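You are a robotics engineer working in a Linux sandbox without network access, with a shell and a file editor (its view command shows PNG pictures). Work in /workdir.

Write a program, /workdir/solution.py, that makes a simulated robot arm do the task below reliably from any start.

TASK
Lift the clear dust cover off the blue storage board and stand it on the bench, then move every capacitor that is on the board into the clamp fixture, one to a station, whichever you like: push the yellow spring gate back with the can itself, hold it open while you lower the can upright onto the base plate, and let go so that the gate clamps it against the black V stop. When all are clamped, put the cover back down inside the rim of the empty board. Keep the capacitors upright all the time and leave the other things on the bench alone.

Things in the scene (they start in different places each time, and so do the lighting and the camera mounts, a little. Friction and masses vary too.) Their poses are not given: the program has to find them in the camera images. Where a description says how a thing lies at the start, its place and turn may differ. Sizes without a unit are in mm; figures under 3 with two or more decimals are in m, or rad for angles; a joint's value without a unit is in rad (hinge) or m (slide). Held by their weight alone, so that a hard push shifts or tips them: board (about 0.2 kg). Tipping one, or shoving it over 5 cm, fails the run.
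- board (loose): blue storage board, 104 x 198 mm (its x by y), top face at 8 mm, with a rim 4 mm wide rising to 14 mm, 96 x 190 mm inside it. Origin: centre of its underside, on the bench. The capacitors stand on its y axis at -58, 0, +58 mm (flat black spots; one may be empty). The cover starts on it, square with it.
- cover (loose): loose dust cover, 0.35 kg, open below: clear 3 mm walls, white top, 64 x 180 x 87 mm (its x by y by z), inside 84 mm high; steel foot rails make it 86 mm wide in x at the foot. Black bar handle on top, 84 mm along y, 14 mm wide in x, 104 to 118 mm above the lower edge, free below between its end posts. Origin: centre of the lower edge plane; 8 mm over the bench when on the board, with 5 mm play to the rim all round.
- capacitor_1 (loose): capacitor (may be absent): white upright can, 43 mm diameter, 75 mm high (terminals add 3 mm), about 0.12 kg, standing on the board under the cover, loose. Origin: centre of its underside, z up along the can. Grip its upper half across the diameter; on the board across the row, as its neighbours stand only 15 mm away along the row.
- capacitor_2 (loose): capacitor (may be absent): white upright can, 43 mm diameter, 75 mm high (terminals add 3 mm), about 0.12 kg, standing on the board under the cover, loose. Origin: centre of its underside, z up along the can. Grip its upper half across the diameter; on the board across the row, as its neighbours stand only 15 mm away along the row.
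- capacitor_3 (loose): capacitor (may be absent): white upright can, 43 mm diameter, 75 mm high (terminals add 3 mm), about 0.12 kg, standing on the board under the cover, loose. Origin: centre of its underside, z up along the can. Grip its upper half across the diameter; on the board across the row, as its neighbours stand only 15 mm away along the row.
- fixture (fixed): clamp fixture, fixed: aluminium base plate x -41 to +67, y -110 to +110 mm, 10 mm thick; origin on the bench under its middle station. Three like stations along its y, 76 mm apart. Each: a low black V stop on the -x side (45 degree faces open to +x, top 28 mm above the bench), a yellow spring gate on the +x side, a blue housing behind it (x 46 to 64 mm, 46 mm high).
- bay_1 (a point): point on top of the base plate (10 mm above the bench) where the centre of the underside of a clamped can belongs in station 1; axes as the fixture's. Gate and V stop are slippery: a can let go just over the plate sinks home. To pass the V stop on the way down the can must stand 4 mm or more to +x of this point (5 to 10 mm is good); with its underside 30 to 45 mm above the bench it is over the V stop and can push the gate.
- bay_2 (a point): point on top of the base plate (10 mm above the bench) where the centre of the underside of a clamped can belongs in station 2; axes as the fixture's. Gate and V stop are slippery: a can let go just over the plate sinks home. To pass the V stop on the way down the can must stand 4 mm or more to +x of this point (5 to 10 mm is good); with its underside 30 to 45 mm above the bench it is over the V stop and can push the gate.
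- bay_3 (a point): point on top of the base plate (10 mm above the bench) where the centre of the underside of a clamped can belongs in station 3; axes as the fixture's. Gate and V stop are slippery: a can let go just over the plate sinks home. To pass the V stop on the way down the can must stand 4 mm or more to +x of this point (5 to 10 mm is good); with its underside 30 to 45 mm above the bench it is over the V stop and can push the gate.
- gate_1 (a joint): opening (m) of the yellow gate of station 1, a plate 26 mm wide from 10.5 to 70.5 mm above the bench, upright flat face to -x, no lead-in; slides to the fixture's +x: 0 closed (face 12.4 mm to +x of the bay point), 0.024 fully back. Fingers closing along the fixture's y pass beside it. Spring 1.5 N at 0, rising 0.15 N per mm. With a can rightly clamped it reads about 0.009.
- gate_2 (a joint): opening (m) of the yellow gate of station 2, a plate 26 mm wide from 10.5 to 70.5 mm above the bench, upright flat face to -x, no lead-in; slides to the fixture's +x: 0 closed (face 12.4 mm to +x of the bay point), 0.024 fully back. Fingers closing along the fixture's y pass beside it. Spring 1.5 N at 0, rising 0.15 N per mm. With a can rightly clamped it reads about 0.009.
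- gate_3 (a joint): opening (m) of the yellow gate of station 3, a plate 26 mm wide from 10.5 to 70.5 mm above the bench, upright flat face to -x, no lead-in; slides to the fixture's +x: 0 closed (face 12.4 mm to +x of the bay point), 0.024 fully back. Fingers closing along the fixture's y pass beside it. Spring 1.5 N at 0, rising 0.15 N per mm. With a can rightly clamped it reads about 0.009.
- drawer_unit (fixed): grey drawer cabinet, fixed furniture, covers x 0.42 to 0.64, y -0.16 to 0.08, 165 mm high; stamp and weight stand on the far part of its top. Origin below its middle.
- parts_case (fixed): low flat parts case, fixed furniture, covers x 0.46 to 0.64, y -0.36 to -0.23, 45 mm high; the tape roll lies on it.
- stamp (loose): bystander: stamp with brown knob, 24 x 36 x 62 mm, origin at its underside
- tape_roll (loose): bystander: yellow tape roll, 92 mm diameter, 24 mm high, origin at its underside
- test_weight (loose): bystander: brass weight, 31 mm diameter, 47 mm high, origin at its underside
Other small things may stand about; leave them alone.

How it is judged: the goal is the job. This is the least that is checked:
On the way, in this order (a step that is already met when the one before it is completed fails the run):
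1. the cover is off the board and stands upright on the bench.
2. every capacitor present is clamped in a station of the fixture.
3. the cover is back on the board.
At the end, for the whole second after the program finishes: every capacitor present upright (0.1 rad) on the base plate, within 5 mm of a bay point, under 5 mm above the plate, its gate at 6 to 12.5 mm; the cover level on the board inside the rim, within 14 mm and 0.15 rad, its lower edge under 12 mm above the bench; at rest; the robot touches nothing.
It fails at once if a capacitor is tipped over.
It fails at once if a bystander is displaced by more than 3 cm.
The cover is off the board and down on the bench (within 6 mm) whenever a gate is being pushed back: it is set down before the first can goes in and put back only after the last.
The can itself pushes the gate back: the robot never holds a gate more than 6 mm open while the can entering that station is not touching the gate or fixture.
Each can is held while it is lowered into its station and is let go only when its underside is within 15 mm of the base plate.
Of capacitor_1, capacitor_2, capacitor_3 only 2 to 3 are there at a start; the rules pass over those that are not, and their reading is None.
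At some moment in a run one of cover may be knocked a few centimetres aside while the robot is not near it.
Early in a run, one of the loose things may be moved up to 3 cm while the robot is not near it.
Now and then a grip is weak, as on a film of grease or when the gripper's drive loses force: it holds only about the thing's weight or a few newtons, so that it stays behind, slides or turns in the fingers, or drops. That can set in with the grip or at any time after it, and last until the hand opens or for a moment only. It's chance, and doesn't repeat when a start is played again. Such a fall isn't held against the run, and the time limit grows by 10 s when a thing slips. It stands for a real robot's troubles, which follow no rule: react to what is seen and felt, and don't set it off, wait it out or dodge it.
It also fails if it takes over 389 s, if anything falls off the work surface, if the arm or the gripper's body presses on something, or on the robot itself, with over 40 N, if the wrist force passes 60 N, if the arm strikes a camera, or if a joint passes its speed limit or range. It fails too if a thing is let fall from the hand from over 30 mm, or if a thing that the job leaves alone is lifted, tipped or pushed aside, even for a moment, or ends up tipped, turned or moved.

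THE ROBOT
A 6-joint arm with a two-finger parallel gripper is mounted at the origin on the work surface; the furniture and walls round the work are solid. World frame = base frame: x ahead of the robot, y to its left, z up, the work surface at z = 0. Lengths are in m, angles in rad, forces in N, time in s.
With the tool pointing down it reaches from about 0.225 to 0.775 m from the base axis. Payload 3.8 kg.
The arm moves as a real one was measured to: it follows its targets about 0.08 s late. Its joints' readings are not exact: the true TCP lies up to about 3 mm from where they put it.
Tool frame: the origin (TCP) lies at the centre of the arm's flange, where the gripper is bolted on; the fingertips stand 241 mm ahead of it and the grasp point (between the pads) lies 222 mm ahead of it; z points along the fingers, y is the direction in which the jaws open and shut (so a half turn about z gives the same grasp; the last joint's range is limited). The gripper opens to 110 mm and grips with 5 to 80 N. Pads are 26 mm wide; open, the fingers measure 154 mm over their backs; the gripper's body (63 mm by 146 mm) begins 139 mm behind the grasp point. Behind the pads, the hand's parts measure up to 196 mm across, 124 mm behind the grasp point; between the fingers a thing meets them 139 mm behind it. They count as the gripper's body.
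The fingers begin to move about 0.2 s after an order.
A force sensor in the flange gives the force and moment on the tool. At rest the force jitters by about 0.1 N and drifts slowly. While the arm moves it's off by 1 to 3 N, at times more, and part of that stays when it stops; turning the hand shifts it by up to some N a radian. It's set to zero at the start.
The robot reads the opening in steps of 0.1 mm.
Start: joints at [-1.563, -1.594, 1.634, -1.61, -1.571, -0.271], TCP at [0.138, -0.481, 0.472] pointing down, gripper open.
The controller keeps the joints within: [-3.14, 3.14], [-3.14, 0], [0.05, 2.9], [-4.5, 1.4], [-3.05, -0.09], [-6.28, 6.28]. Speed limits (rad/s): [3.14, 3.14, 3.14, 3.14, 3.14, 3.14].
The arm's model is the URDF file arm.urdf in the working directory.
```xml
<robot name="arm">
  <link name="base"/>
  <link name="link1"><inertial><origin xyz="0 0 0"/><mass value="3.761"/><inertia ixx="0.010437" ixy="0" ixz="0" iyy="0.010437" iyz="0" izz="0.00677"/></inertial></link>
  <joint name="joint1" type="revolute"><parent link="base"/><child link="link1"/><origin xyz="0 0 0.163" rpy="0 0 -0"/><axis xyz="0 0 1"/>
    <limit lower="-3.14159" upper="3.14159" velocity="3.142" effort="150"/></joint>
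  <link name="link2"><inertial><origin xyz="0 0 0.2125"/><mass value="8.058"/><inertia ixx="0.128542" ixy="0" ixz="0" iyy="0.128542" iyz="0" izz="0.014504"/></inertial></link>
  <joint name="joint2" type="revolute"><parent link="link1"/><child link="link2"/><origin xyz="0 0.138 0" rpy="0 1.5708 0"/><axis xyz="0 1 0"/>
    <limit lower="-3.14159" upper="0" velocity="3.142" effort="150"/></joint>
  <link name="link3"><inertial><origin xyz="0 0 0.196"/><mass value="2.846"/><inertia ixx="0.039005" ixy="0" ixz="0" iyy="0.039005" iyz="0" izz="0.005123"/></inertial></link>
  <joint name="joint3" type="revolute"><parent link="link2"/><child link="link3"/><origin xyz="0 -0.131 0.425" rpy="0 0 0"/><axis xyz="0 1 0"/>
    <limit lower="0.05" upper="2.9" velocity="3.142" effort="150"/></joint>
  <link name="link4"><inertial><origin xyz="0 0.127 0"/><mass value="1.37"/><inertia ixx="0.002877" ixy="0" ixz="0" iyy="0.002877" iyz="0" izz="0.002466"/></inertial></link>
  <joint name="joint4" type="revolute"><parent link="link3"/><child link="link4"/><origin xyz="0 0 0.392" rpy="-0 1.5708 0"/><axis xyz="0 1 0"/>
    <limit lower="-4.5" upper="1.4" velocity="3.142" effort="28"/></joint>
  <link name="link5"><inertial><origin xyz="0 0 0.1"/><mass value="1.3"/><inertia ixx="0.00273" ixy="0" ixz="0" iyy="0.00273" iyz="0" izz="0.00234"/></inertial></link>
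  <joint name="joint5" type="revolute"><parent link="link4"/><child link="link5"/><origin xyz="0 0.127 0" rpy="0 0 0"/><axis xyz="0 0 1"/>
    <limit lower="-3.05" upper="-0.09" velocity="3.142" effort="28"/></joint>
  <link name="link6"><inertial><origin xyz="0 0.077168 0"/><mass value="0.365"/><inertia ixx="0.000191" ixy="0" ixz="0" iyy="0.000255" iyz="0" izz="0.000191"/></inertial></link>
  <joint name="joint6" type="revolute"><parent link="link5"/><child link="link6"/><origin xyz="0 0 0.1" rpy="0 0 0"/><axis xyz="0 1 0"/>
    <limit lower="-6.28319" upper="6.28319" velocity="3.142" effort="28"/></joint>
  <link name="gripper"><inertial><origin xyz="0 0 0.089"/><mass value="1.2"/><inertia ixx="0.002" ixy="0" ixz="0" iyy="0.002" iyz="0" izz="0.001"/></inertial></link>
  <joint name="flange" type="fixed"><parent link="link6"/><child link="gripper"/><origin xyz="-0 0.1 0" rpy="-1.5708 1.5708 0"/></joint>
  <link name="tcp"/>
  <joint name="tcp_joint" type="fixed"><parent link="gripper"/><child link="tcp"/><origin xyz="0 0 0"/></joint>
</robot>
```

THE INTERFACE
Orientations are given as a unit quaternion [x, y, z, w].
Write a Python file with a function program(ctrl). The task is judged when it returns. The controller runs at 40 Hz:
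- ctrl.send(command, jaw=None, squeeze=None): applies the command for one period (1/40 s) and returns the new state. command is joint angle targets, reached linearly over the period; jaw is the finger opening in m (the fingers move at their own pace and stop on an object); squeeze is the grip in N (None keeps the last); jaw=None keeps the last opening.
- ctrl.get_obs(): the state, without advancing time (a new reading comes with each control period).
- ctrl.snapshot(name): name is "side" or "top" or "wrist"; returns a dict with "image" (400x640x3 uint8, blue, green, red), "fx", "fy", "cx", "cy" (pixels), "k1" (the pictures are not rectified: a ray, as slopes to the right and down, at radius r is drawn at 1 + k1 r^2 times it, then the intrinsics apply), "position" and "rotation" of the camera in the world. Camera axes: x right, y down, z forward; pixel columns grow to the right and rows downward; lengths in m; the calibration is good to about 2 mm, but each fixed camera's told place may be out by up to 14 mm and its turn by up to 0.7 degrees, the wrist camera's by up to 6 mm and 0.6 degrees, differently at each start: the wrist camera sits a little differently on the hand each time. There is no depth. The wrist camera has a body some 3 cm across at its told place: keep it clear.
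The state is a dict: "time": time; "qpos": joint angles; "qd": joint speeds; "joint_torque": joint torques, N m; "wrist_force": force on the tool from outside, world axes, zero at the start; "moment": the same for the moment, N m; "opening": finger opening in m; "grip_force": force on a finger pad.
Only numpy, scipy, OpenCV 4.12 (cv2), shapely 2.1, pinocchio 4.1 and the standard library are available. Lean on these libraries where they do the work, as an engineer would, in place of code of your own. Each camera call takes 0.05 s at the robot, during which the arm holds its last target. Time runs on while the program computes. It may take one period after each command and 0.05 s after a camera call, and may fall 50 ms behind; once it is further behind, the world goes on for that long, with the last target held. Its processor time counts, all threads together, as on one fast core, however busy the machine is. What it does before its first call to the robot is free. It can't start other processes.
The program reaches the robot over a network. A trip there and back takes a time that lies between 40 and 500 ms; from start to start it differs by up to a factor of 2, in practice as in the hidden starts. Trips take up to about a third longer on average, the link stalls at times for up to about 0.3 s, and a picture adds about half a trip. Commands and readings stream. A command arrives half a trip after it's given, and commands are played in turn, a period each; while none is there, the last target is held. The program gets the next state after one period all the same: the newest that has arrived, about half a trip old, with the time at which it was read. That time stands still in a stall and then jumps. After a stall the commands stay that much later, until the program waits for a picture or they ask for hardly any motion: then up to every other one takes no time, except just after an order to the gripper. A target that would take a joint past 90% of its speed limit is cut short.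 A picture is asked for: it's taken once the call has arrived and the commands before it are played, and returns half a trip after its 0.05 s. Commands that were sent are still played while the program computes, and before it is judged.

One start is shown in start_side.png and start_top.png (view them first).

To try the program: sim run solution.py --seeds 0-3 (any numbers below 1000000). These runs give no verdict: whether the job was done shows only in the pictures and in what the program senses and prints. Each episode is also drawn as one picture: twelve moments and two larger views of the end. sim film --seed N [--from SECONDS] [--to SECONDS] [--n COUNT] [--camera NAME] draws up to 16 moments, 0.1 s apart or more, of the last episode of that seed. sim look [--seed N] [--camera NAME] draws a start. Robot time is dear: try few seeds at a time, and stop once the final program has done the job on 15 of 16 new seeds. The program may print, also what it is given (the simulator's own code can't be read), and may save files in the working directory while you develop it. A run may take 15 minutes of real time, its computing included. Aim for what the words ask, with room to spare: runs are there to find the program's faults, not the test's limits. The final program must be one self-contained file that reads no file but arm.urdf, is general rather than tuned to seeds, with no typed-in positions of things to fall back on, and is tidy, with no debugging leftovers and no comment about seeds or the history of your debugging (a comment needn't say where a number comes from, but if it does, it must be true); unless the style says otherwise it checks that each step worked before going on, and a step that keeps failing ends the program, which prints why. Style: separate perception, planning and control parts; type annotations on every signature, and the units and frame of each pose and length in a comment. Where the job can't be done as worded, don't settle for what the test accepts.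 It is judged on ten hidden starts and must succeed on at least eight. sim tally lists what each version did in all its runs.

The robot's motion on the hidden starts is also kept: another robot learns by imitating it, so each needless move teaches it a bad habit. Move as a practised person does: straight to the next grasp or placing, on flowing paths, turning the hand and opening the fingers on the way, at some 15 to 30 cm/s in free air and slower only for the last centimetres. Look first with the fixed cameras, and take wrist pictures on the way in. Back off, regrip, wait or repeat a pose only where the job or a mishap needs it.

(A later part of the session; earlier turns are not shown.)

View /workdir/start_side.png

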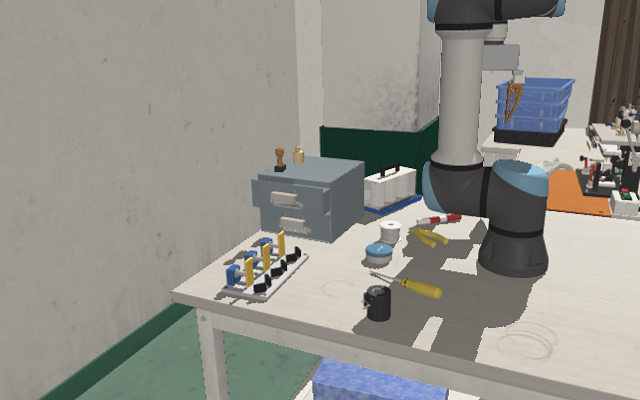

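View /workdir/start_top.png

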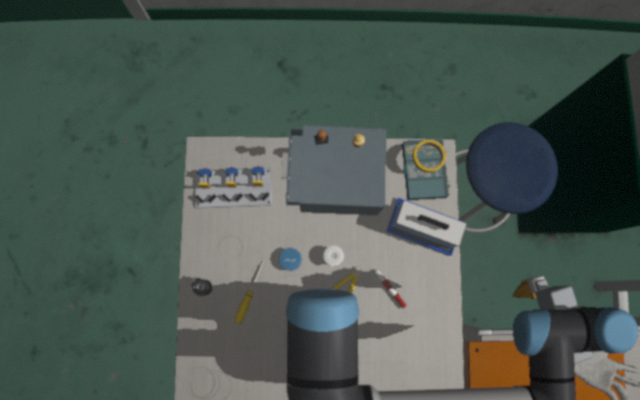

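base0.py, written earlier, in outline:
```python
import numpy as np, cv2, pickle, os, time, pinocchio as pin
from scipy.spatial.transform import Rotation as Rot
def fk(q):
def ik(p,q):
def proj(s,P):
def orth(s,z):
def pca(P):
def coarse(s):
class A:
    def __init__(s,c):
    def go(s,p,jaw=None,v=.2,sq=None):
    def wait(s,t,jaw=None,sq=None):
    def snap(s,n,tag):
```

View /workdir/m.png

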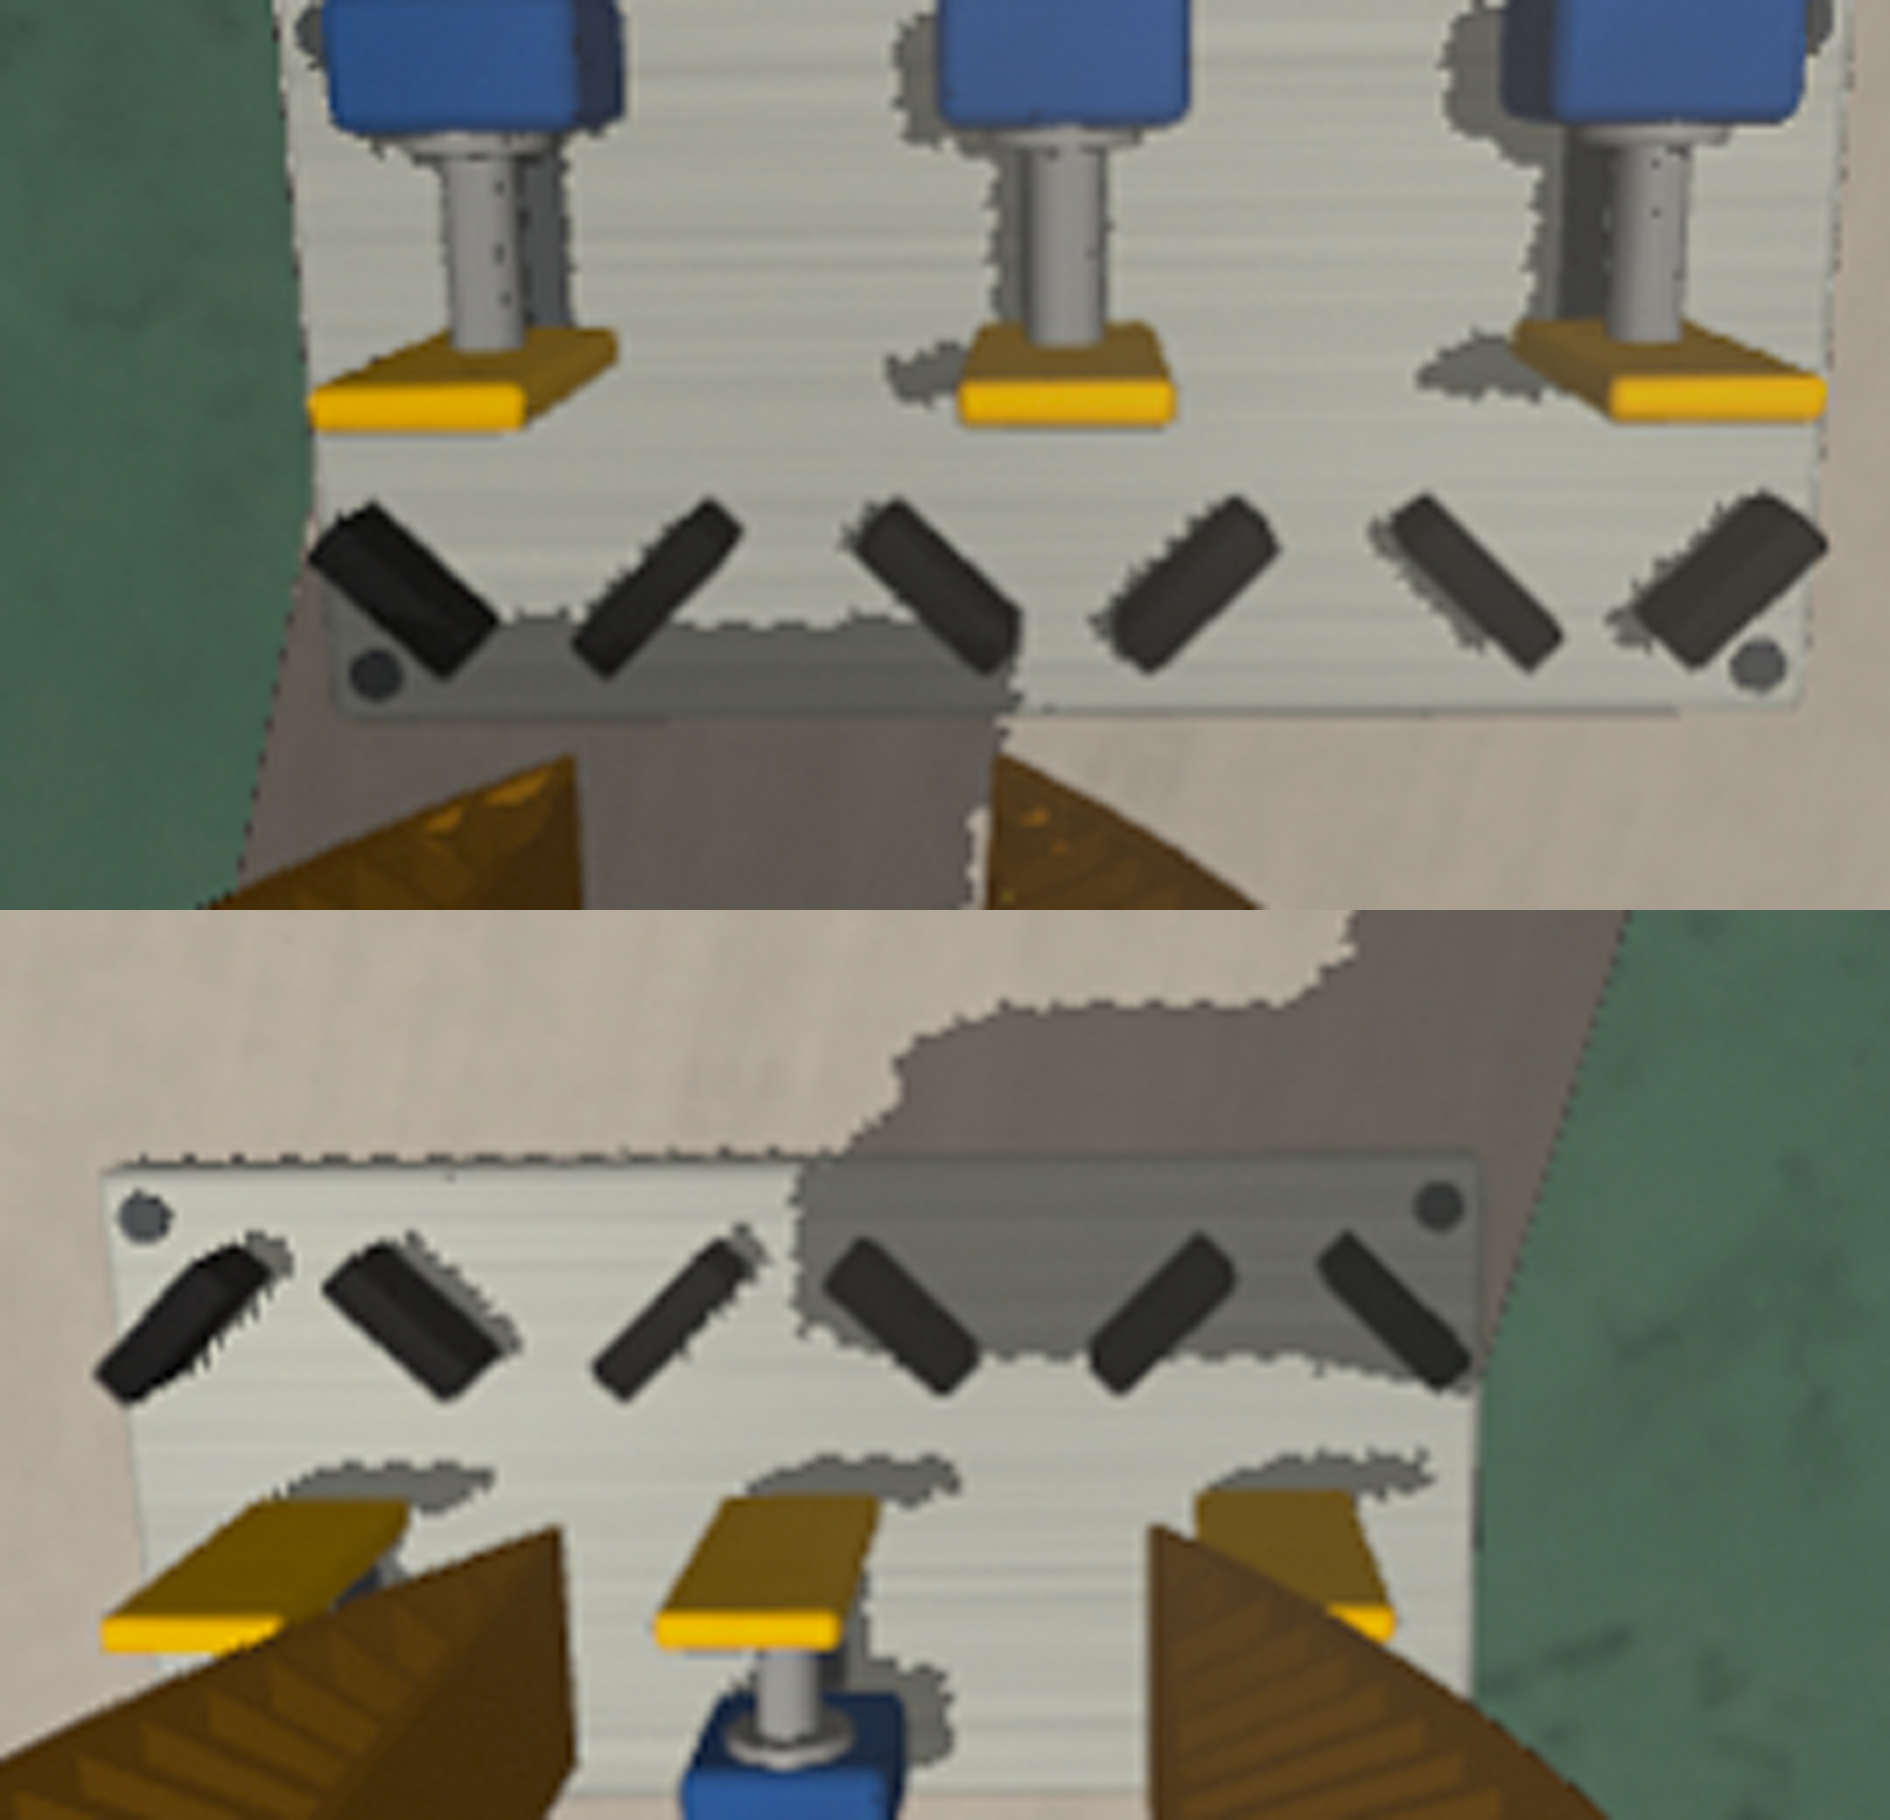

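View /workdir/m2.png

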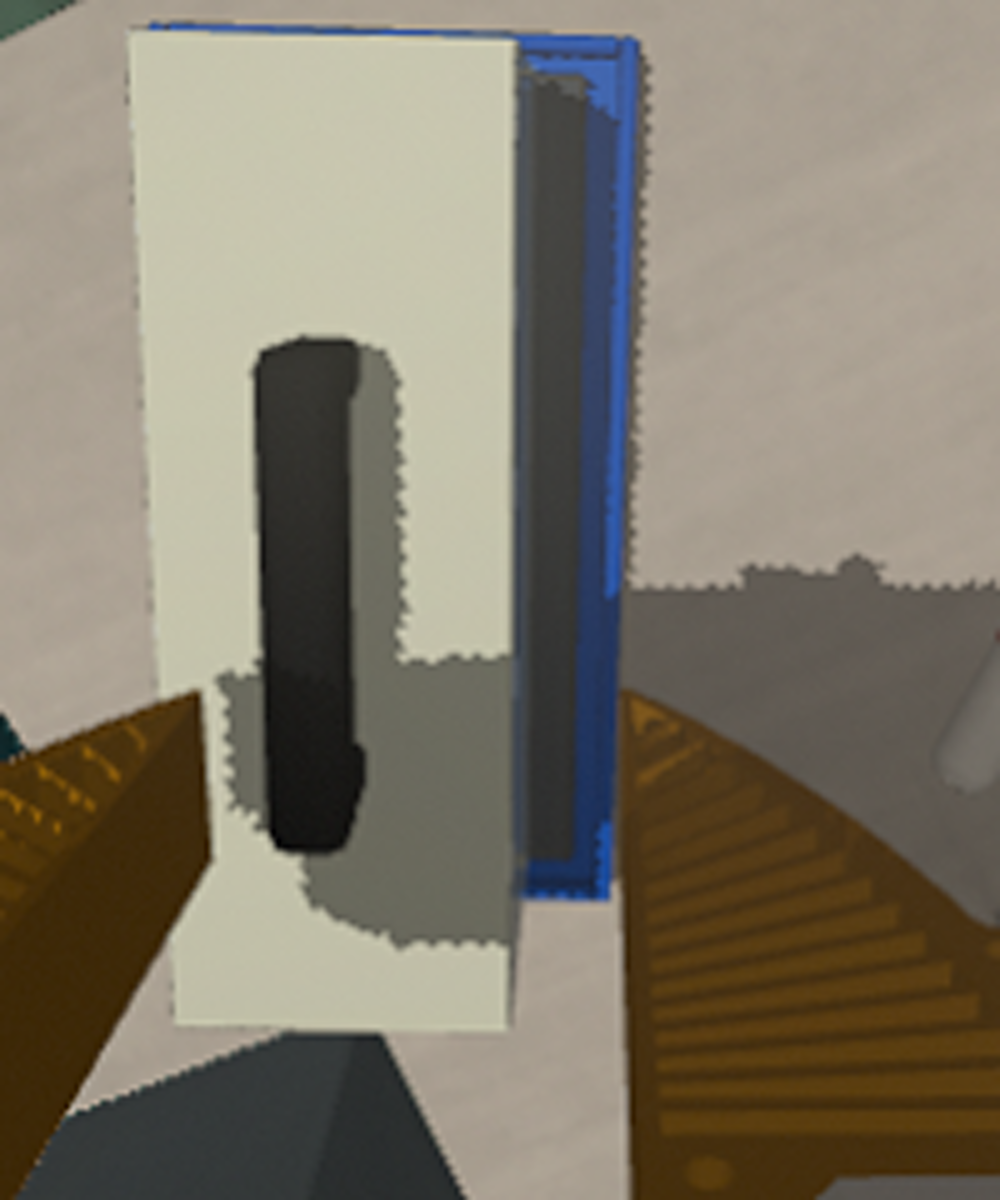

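```bash
cd /workdir; cat > ba.py <<'E'
from base0 import *
from scipy.optimize import least_squares
import glob, itertools, sys
def likeness(im):
    f=im.astype(np.float32); b,g,r=f[...,0],f[...,1],f[...,2]
    w=(r-b)/(r+b+20); lg=np.log(f.mean(2)+8)
    return dict(blue=np.clip((-w-.08)/.2,0,1)*np.clip((b-g)/(b+g+20)/.08,0,1),yellow=np.clip((w-.15)/.25,0,1),black=-lg,white=lg)
def box(x,y,z): return np.array(list(itertools.product(x,y,z)),float)
def rbox(x,y,z,r):
    c=np.array([np.mean(x),np.mean(y),np.mean(z)]); h=np.array([x[1],y[1],z[1]])-c
    S=box((-1,1),(-1,1),(-1,1)); D=np.array([[1,0,0],[0,1,0],[0,0,1],[.707,.707,0],[.707,0,.707],[0,.707,.707]])
    return (c+S[:,None]*(h-r+r*D)).reshape(-1,3)
G0=dict(hw=16,hr=2,gt=5,gr=1,vl=12,vt=6,vo=0,vd=21.5,br=3,pw=7,pi=32,fw=13,ft=0,ftz=241,fb=0,fw2=13,fx=0,t0=1,t1=9,t2=16,t3=22,ct=87,cw=32,cl=90,bw=52,bl=99)
def fixture(g):
    P=[]
    for y in (-76,0,76):
        P.append(('blue',rbox((46,64),(y-g['hw'],y+g['hw']),(10,46),g['hr'])))
        P.append(('yellow',rbox((12.4,12.4+g['gt']),(y-13,y+13),(10.5,70.5),g['gr'])))
        for s in (-1,1):
            B=box((-g['vd']-g['vt'],-g['vd']),(g['vo']-g['vl'],g['vo']+g['vl']),(10,28))*[1,s,1]
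            P.append(('black',Rot.from_euler('z',s*np.pi/4).apply(B)+[0,y,0]))
    return [(m,v/1e3) for m,v in P]
def cover(g):
    P=[('black',rbox((-7,7),(-42,42),(104,118),g['br'])),('white',box((-g['cw'],g['cw']),(-g['cl'],g['cl']),(g['ct'],)))]
    return [(m,(v+[0,0,8])/1e3) for m,v in P]
def fingers(g,o):
    P=[]
    for s in (-1,1):
        pr=[(g['ft'],g['ftz'],g['fw']),(g['fb'],125,g['fw2']),(g['t0'],g['ftz']-.01,g['fw'])]+[(g[k],z,g['fw']+(g['fw2']-g['fw'])*(241-z)/116) for k,z in(('t1',215),('t2',185),('t3',155))]
        P.append(('yellow',np.array([[g['fx']+a*w,s*(o*500+y),z] for y,z,w in pr for a in(-1,1)])/1e3))
    return P
def se3(v):
    T=np.eye(4); T[:3,:3]=Rot.from_rotvec(v[3:]).as_matrix(); T[:3,3]=v[:3]; return T
def planar(p): return se3(np.r_[p[0],p[1],0,0,0,p[2]])
def pr(s,T,P,K):
    c=P@T[:3,:3].T+T[:3,3]; u=c[:,:2]/c[:,2:]; u=u*(1+(s['k1']+K[3])*(u**2).sum(1,keepdims=True))
    return u*s['fx']*(1+K[0])+[s['cx']+K[1],s['cy']+K[2]]
def sample(img,pts): return cv2.remap(img,pts[...,0].astype(np.float32),pts[...,1].astype(np.float32),cv2.INTER_LINEAR,borderMode=cv2.BORDER_REPLICATE)
def measure(s,T,parts,K,R,occ=None,fing=False):
    out=[];base=0
    for m,V in parts:
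        uv=pr(s,T,V,K); h=cv2.convexHull(uv.astype(np.float32),returnPoints=False)[:,0]; c=uv.mean(0)
        for i,j in zip(h,np.roll(h,-1)):
            L=np.linalg.norm(uv[i]-uv[j])
            if L<5: continue
            if fing and (V[i,2]<.16 and V[j,2]<.16): continue
            n=max(1,int(L/3)); t=(np.arange(n)+.5)/n; t=(1.5+t*(L-3))/L
            P=V[i]+t[:,None]*(V[j]-V[i]); p=pr(s,T,P,K); d=pr(s,T,P+1e-3*(V[j]-V[i]),K)-p; d/=np.linalg.norm(d,axis=1,keepdims=True)
            N=d[:,::-1]*[1,-1]; N*=np.sign(((p-c)*N).sum(1))[:,None]
            o=np.arange(-R,R+.1,.5); q=p[:,None]+o[:,None]*N[:,None]
            gr=sample(s['L'][m],q-1.*N[:,None])-sample(s['L'][m],q+1.*N[:,None]); k=(gr*np.exp(-.5*(o/R)**2)).argmax(1); st=gr[np.arange(n),k]
            e=p+o[k,None]*N
            for _ in range(2):
                oo=np.linspace(-1.75,1.75,8); col=sample(s['F'],e[:,None]+oo[:,None]*N[:,None]); dc=col[:,0]-col[:,-1]
                a=np.clip(((col-col[:,-1:])*dc[:,None]).sum(2)/((dc**2).sum(1)[:,None]+1e-6),0,1); e=e+N*((a.sum(1)*.5-2))[:,None]
            ok=(st>(.06 if m=='white' else .35))&(p[:,1]<375)&(p[:,1]>3)&(p[:,0]>3)&(p[:,0]<636)
            if occ is not None: ok&=sample(occ,p[None])[0]==0
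            for a in np.where(ok)[0]: out.append((base+i,base+j,t[a],*e[a],*N[a]))
        base+=len(V)
    return np.array(out).reshape(-1,7)
def resid(s,T,parts,K,M):
    V=np.vstack([v for _,v in parts]); i,j=M[:,0].astype(int),M[:,1].astype(int)
    return ((pr(s,T,V[i]+M[:,2:3]*(V[j]-V[i]),K)-M[:,3:5])*M[:,5:7]).sum(1)
if __name__=='__main__':
  D=[pickle.load(open(f,'rb'))[0] for f in sorted(glob.glob('d/c1_*'))]
  names=list(G0); fixed=('pw','pi','ftz','ct','cw','cl','bw','bl'); free=[k for k in names if k not in fixed]
  x0=[np.array([G0[k] for k in free],float),np.zeros(4)]; sg=[np.full(len(free),4.),np.array([.01,3,3,.01])]
  if len(sys.argv)>1: sg[1]*=1e-3
  for S in D:
    c,f=coarse(S[0]); x0+=[np.zeros(6),np.zeros(6),c,f]; sg+=[np.r_[[.0035]*3,[.006]*3],np.full(6,.0015),np.full(3,1.),np.full(3,1.)]
    for s in S[2:]:
        s['L']=likeness(s['image']); s['F']=s['image'].astype(np.float32); C=np.eye(4); C[:3,:3]=Rot.from_quat(s['rotation']).as_matrix(); C[:3,3]=s['position']; s['M']=np.linalg.inv(fk(s['obs']['qpos']))@C
  M0=np.eye(4);Ms=[s['M'] for S in D for s in S[2:]]; M0[:3,3]=np.mean([M[:3,3] for M in Ms],0); M0[:3,:3]=Rot.from_matrix([M[:3,:3] for M in Ms]).mean().as_matrix(); print(M0)
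  x0=np.concatenate(x0); sg=np.concatenate(sg); nf=len(free)
  def items(x):
    g=dict(G0); g.update(zip(free,x[:nf])); K=x[nf:nf+4]; fx=fixture(g); cv=cover(g)
    for a,S in enumerate(D):
        v=x[nf+4+18*a:][:18]; Mi=np.linalg.inv(M0@se3(v[:6]))
        for s in S[2:]:
            yield s,Mi,fingers(g,s['obs']['opening']),K,True
            if s['tag']!='start':
                W=Mi@np.linalg.inv(fk(s['obs']['qpos']+v[6:12]))
                yield (s,W@planar(v[12:15]),cv,K,False) if s['tag']=='cover' else (s,W@planar(v[15:18]),fx,K,False)
  x=x0.copy()
  for it,R in enumerate((14,12,8,5,3,2,2)):
    Ms=[]
    for s,T,P,K,fg in items(x):
        if fg:
            occ=np.zeros((400,640),np.uint8)
            for _,V in P: cv2.fillConvexPoly(occ,cv2.convexHull(pr(s,T,V,K).astype(np.int32)),255)
            occ=cv2.dilate(occ,np.ones((7,7)))
        Ms.append(measure(s,T,P,K,R,None if fg else occ,fg))
    sc=max(.3,R/5); w=sg.copy()
    if it<2: w[:nf+4]*=.01
    def F(z):
        r=np.concatenate([resid(s,T,P,K,M) for (s,T,P,K,fg),M in zip(items(x0+z*w),Ms)])/sc
        return np.r_[np.sign(r)*np.sqrt(np.log1p(r*r))*.5,z]
    z=least_squares(F,(x-x0)/w,max_nfev=8,diff_step=None).x; x=x0+z*w
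    print(R,[round(float(np.median(np.abs(resid(s,T,P,K,M)))),2) for (s,T,P,K,fg),M in zip(items(x),Ms)][:17])
  print(dict(zip(free,x[:nf].round(2).tolist())),x[nf:nf+4])
  for a in range(len(D)):
    v=x[nf+4+18*a:][:18]; print((v[:3]*1e3).round(1),np.degrees(v[3:6]).round(2),np.degrees(v[6:12]).round(2),v[12:].round(4),x0[nf+4+18*a:][12:18].round(4))
  ims={}
  for (s,T,P,K,fg),M in list(zip(items(x),Ms))[:17]:
    im=ims.setdefault(id(s),cv2.resize(s['image'],None,fx=3,fy=3,interpolation=cv2.INTER_CUBIC))
    for _,V in P: cv2.polylines(im,[cv2.convexHull((pr(s,T,V,K)*3+1).round().astype(np.int32))],True,(0,0,255))
    for e in M[:,3:5]: cv2.circle(im,tuple((e*3+1).round().astype(int)),1,(0,255,0),-1)
  I=list(ims.values()); cv2.imwrite('m.png',np.vstack([I[1][240:1150],I[5][300:1150]]))
E
export OMP_NUM_THREADS=1; time python3 ba.py
```

View /workdir/m.png

```text
[[ 2.62311551e-04  9.71477960e-01  2.37129722e-01 -7.81238233e-02]
 [-9.99999943e-01  3.05568426e-04 -1.45664806e-04 -2.32500737e-02]
 [-2.13969504e-04 -2.37129670e-01  9.71477984e-01  2.04480999e-02]
 [ 0.00000000e+00  0.00000000e+00  0.00000000e+00  1.00000000e+00]]
14 [1.3, 1.45, 0.21, 0.93, 0.21, 1.23, 0.38, 1.44, 7.47, 0.96, 11.73, 1.17, 1.21, 0.89, 0.87, 0.6, 0.62]
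12 [0.87, 0.93, 0.18, 0.62, 0.25, 0.79, 0.23, 1.05, 0.38, 0.71, 0.41, 0.93, 0.45, 0.62, 0.7, 0.45, 0.39]
8 [0.07, 0.13, 0.21, 0.14, 0.23, 0.11, 0.2, 0.13, 0.22, 0.12, 0.25, 0.16, 0.18, 0.1, 0.19, 0.16, 0.17]
5 [0.06, 0.13, 0.19, 0.13, 0.2, 0.11, 0.2, 0.11, 0.21, 0.12, 0.23, 0.12, 0.16, 0.1, 0.16, 0.14, 0.16]
3 [0.07, 0.1, 0.18, 0.12, 0.18, 0.1, 0.18, 0.1, 0.17, 0.11, 0.2, 0.13, 0.15, 0.12, 0.16, 0.13, 0.16]
2 [0.06, 0.1, 0.16, 0.1, 0.16, 0.1, 0.17, 0.1, 0.16, 0.1, 0.19, 0.11, 0.15, 0.11, 0.14, 0.1, 0.16]
2 [0.06, 0.1, 0.16, 0.1, 0.16, 0.09, 0.16, 0.1, 0.16, 0.11, 0.19, 0.11, 0.15, 0.11, 0.14, 0.12, 0.15]
{'hw': 15.99, 'hr': 3.13, 'gt': 5.84, 'gr': 2.18, 'vl': 12.72, 'vt': 7.43, 'vo': -0.0, 'vd': 21.69, 'br': 4.19, 'fw': 12.98, 'ft': -0.02, 'fb': -0.16, 'fw2': 12.9, 'fx': -0.07, 't0': 1.46, 't1': 15.99, 't2': 27.85, 't3': 36.31} [2.21405840e-04 4.08292629e-02 9.68331016e-01 1.02243405e-02]
[-0.6 -4.9 -2.8] [-0.2  -0.18 -0.26] [-0.    0.05 -0.07  0.07  0.19  0.  ] [ 0.3888 -0.2741 -0.4254  0.5216  0.2849  0.2685] [ 0.3975 -0.2719 -0.4269  0.5319  0.2927  0.2714]
[ 3.9 -2.9 -0.9] [-0.05  0.09  0.28] [-0.    0.02  0.02  0.05  0.1   0.  ] [ 0.3202 -0.261  -0.3191  0.5226  0.2973  0.2728] [ 0.3394 -0.2489 -0.4358  0.5086  0.3179  0.2696]
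[-2.9 -4.2 -0.1] [-0.09  0.43  0.32] [-0.    0.03 -0.    0.09  0.2   0.  ] [ 0.3909 -0.2566 -0.3222  0.5447  0.2209 -0.165 ] [ 0.3944 -0.2547 -0.3202  0.5525  0.2239 -0.1717]

real	0m25.660s
user	0m25.252s
sys	0m0.432s
```

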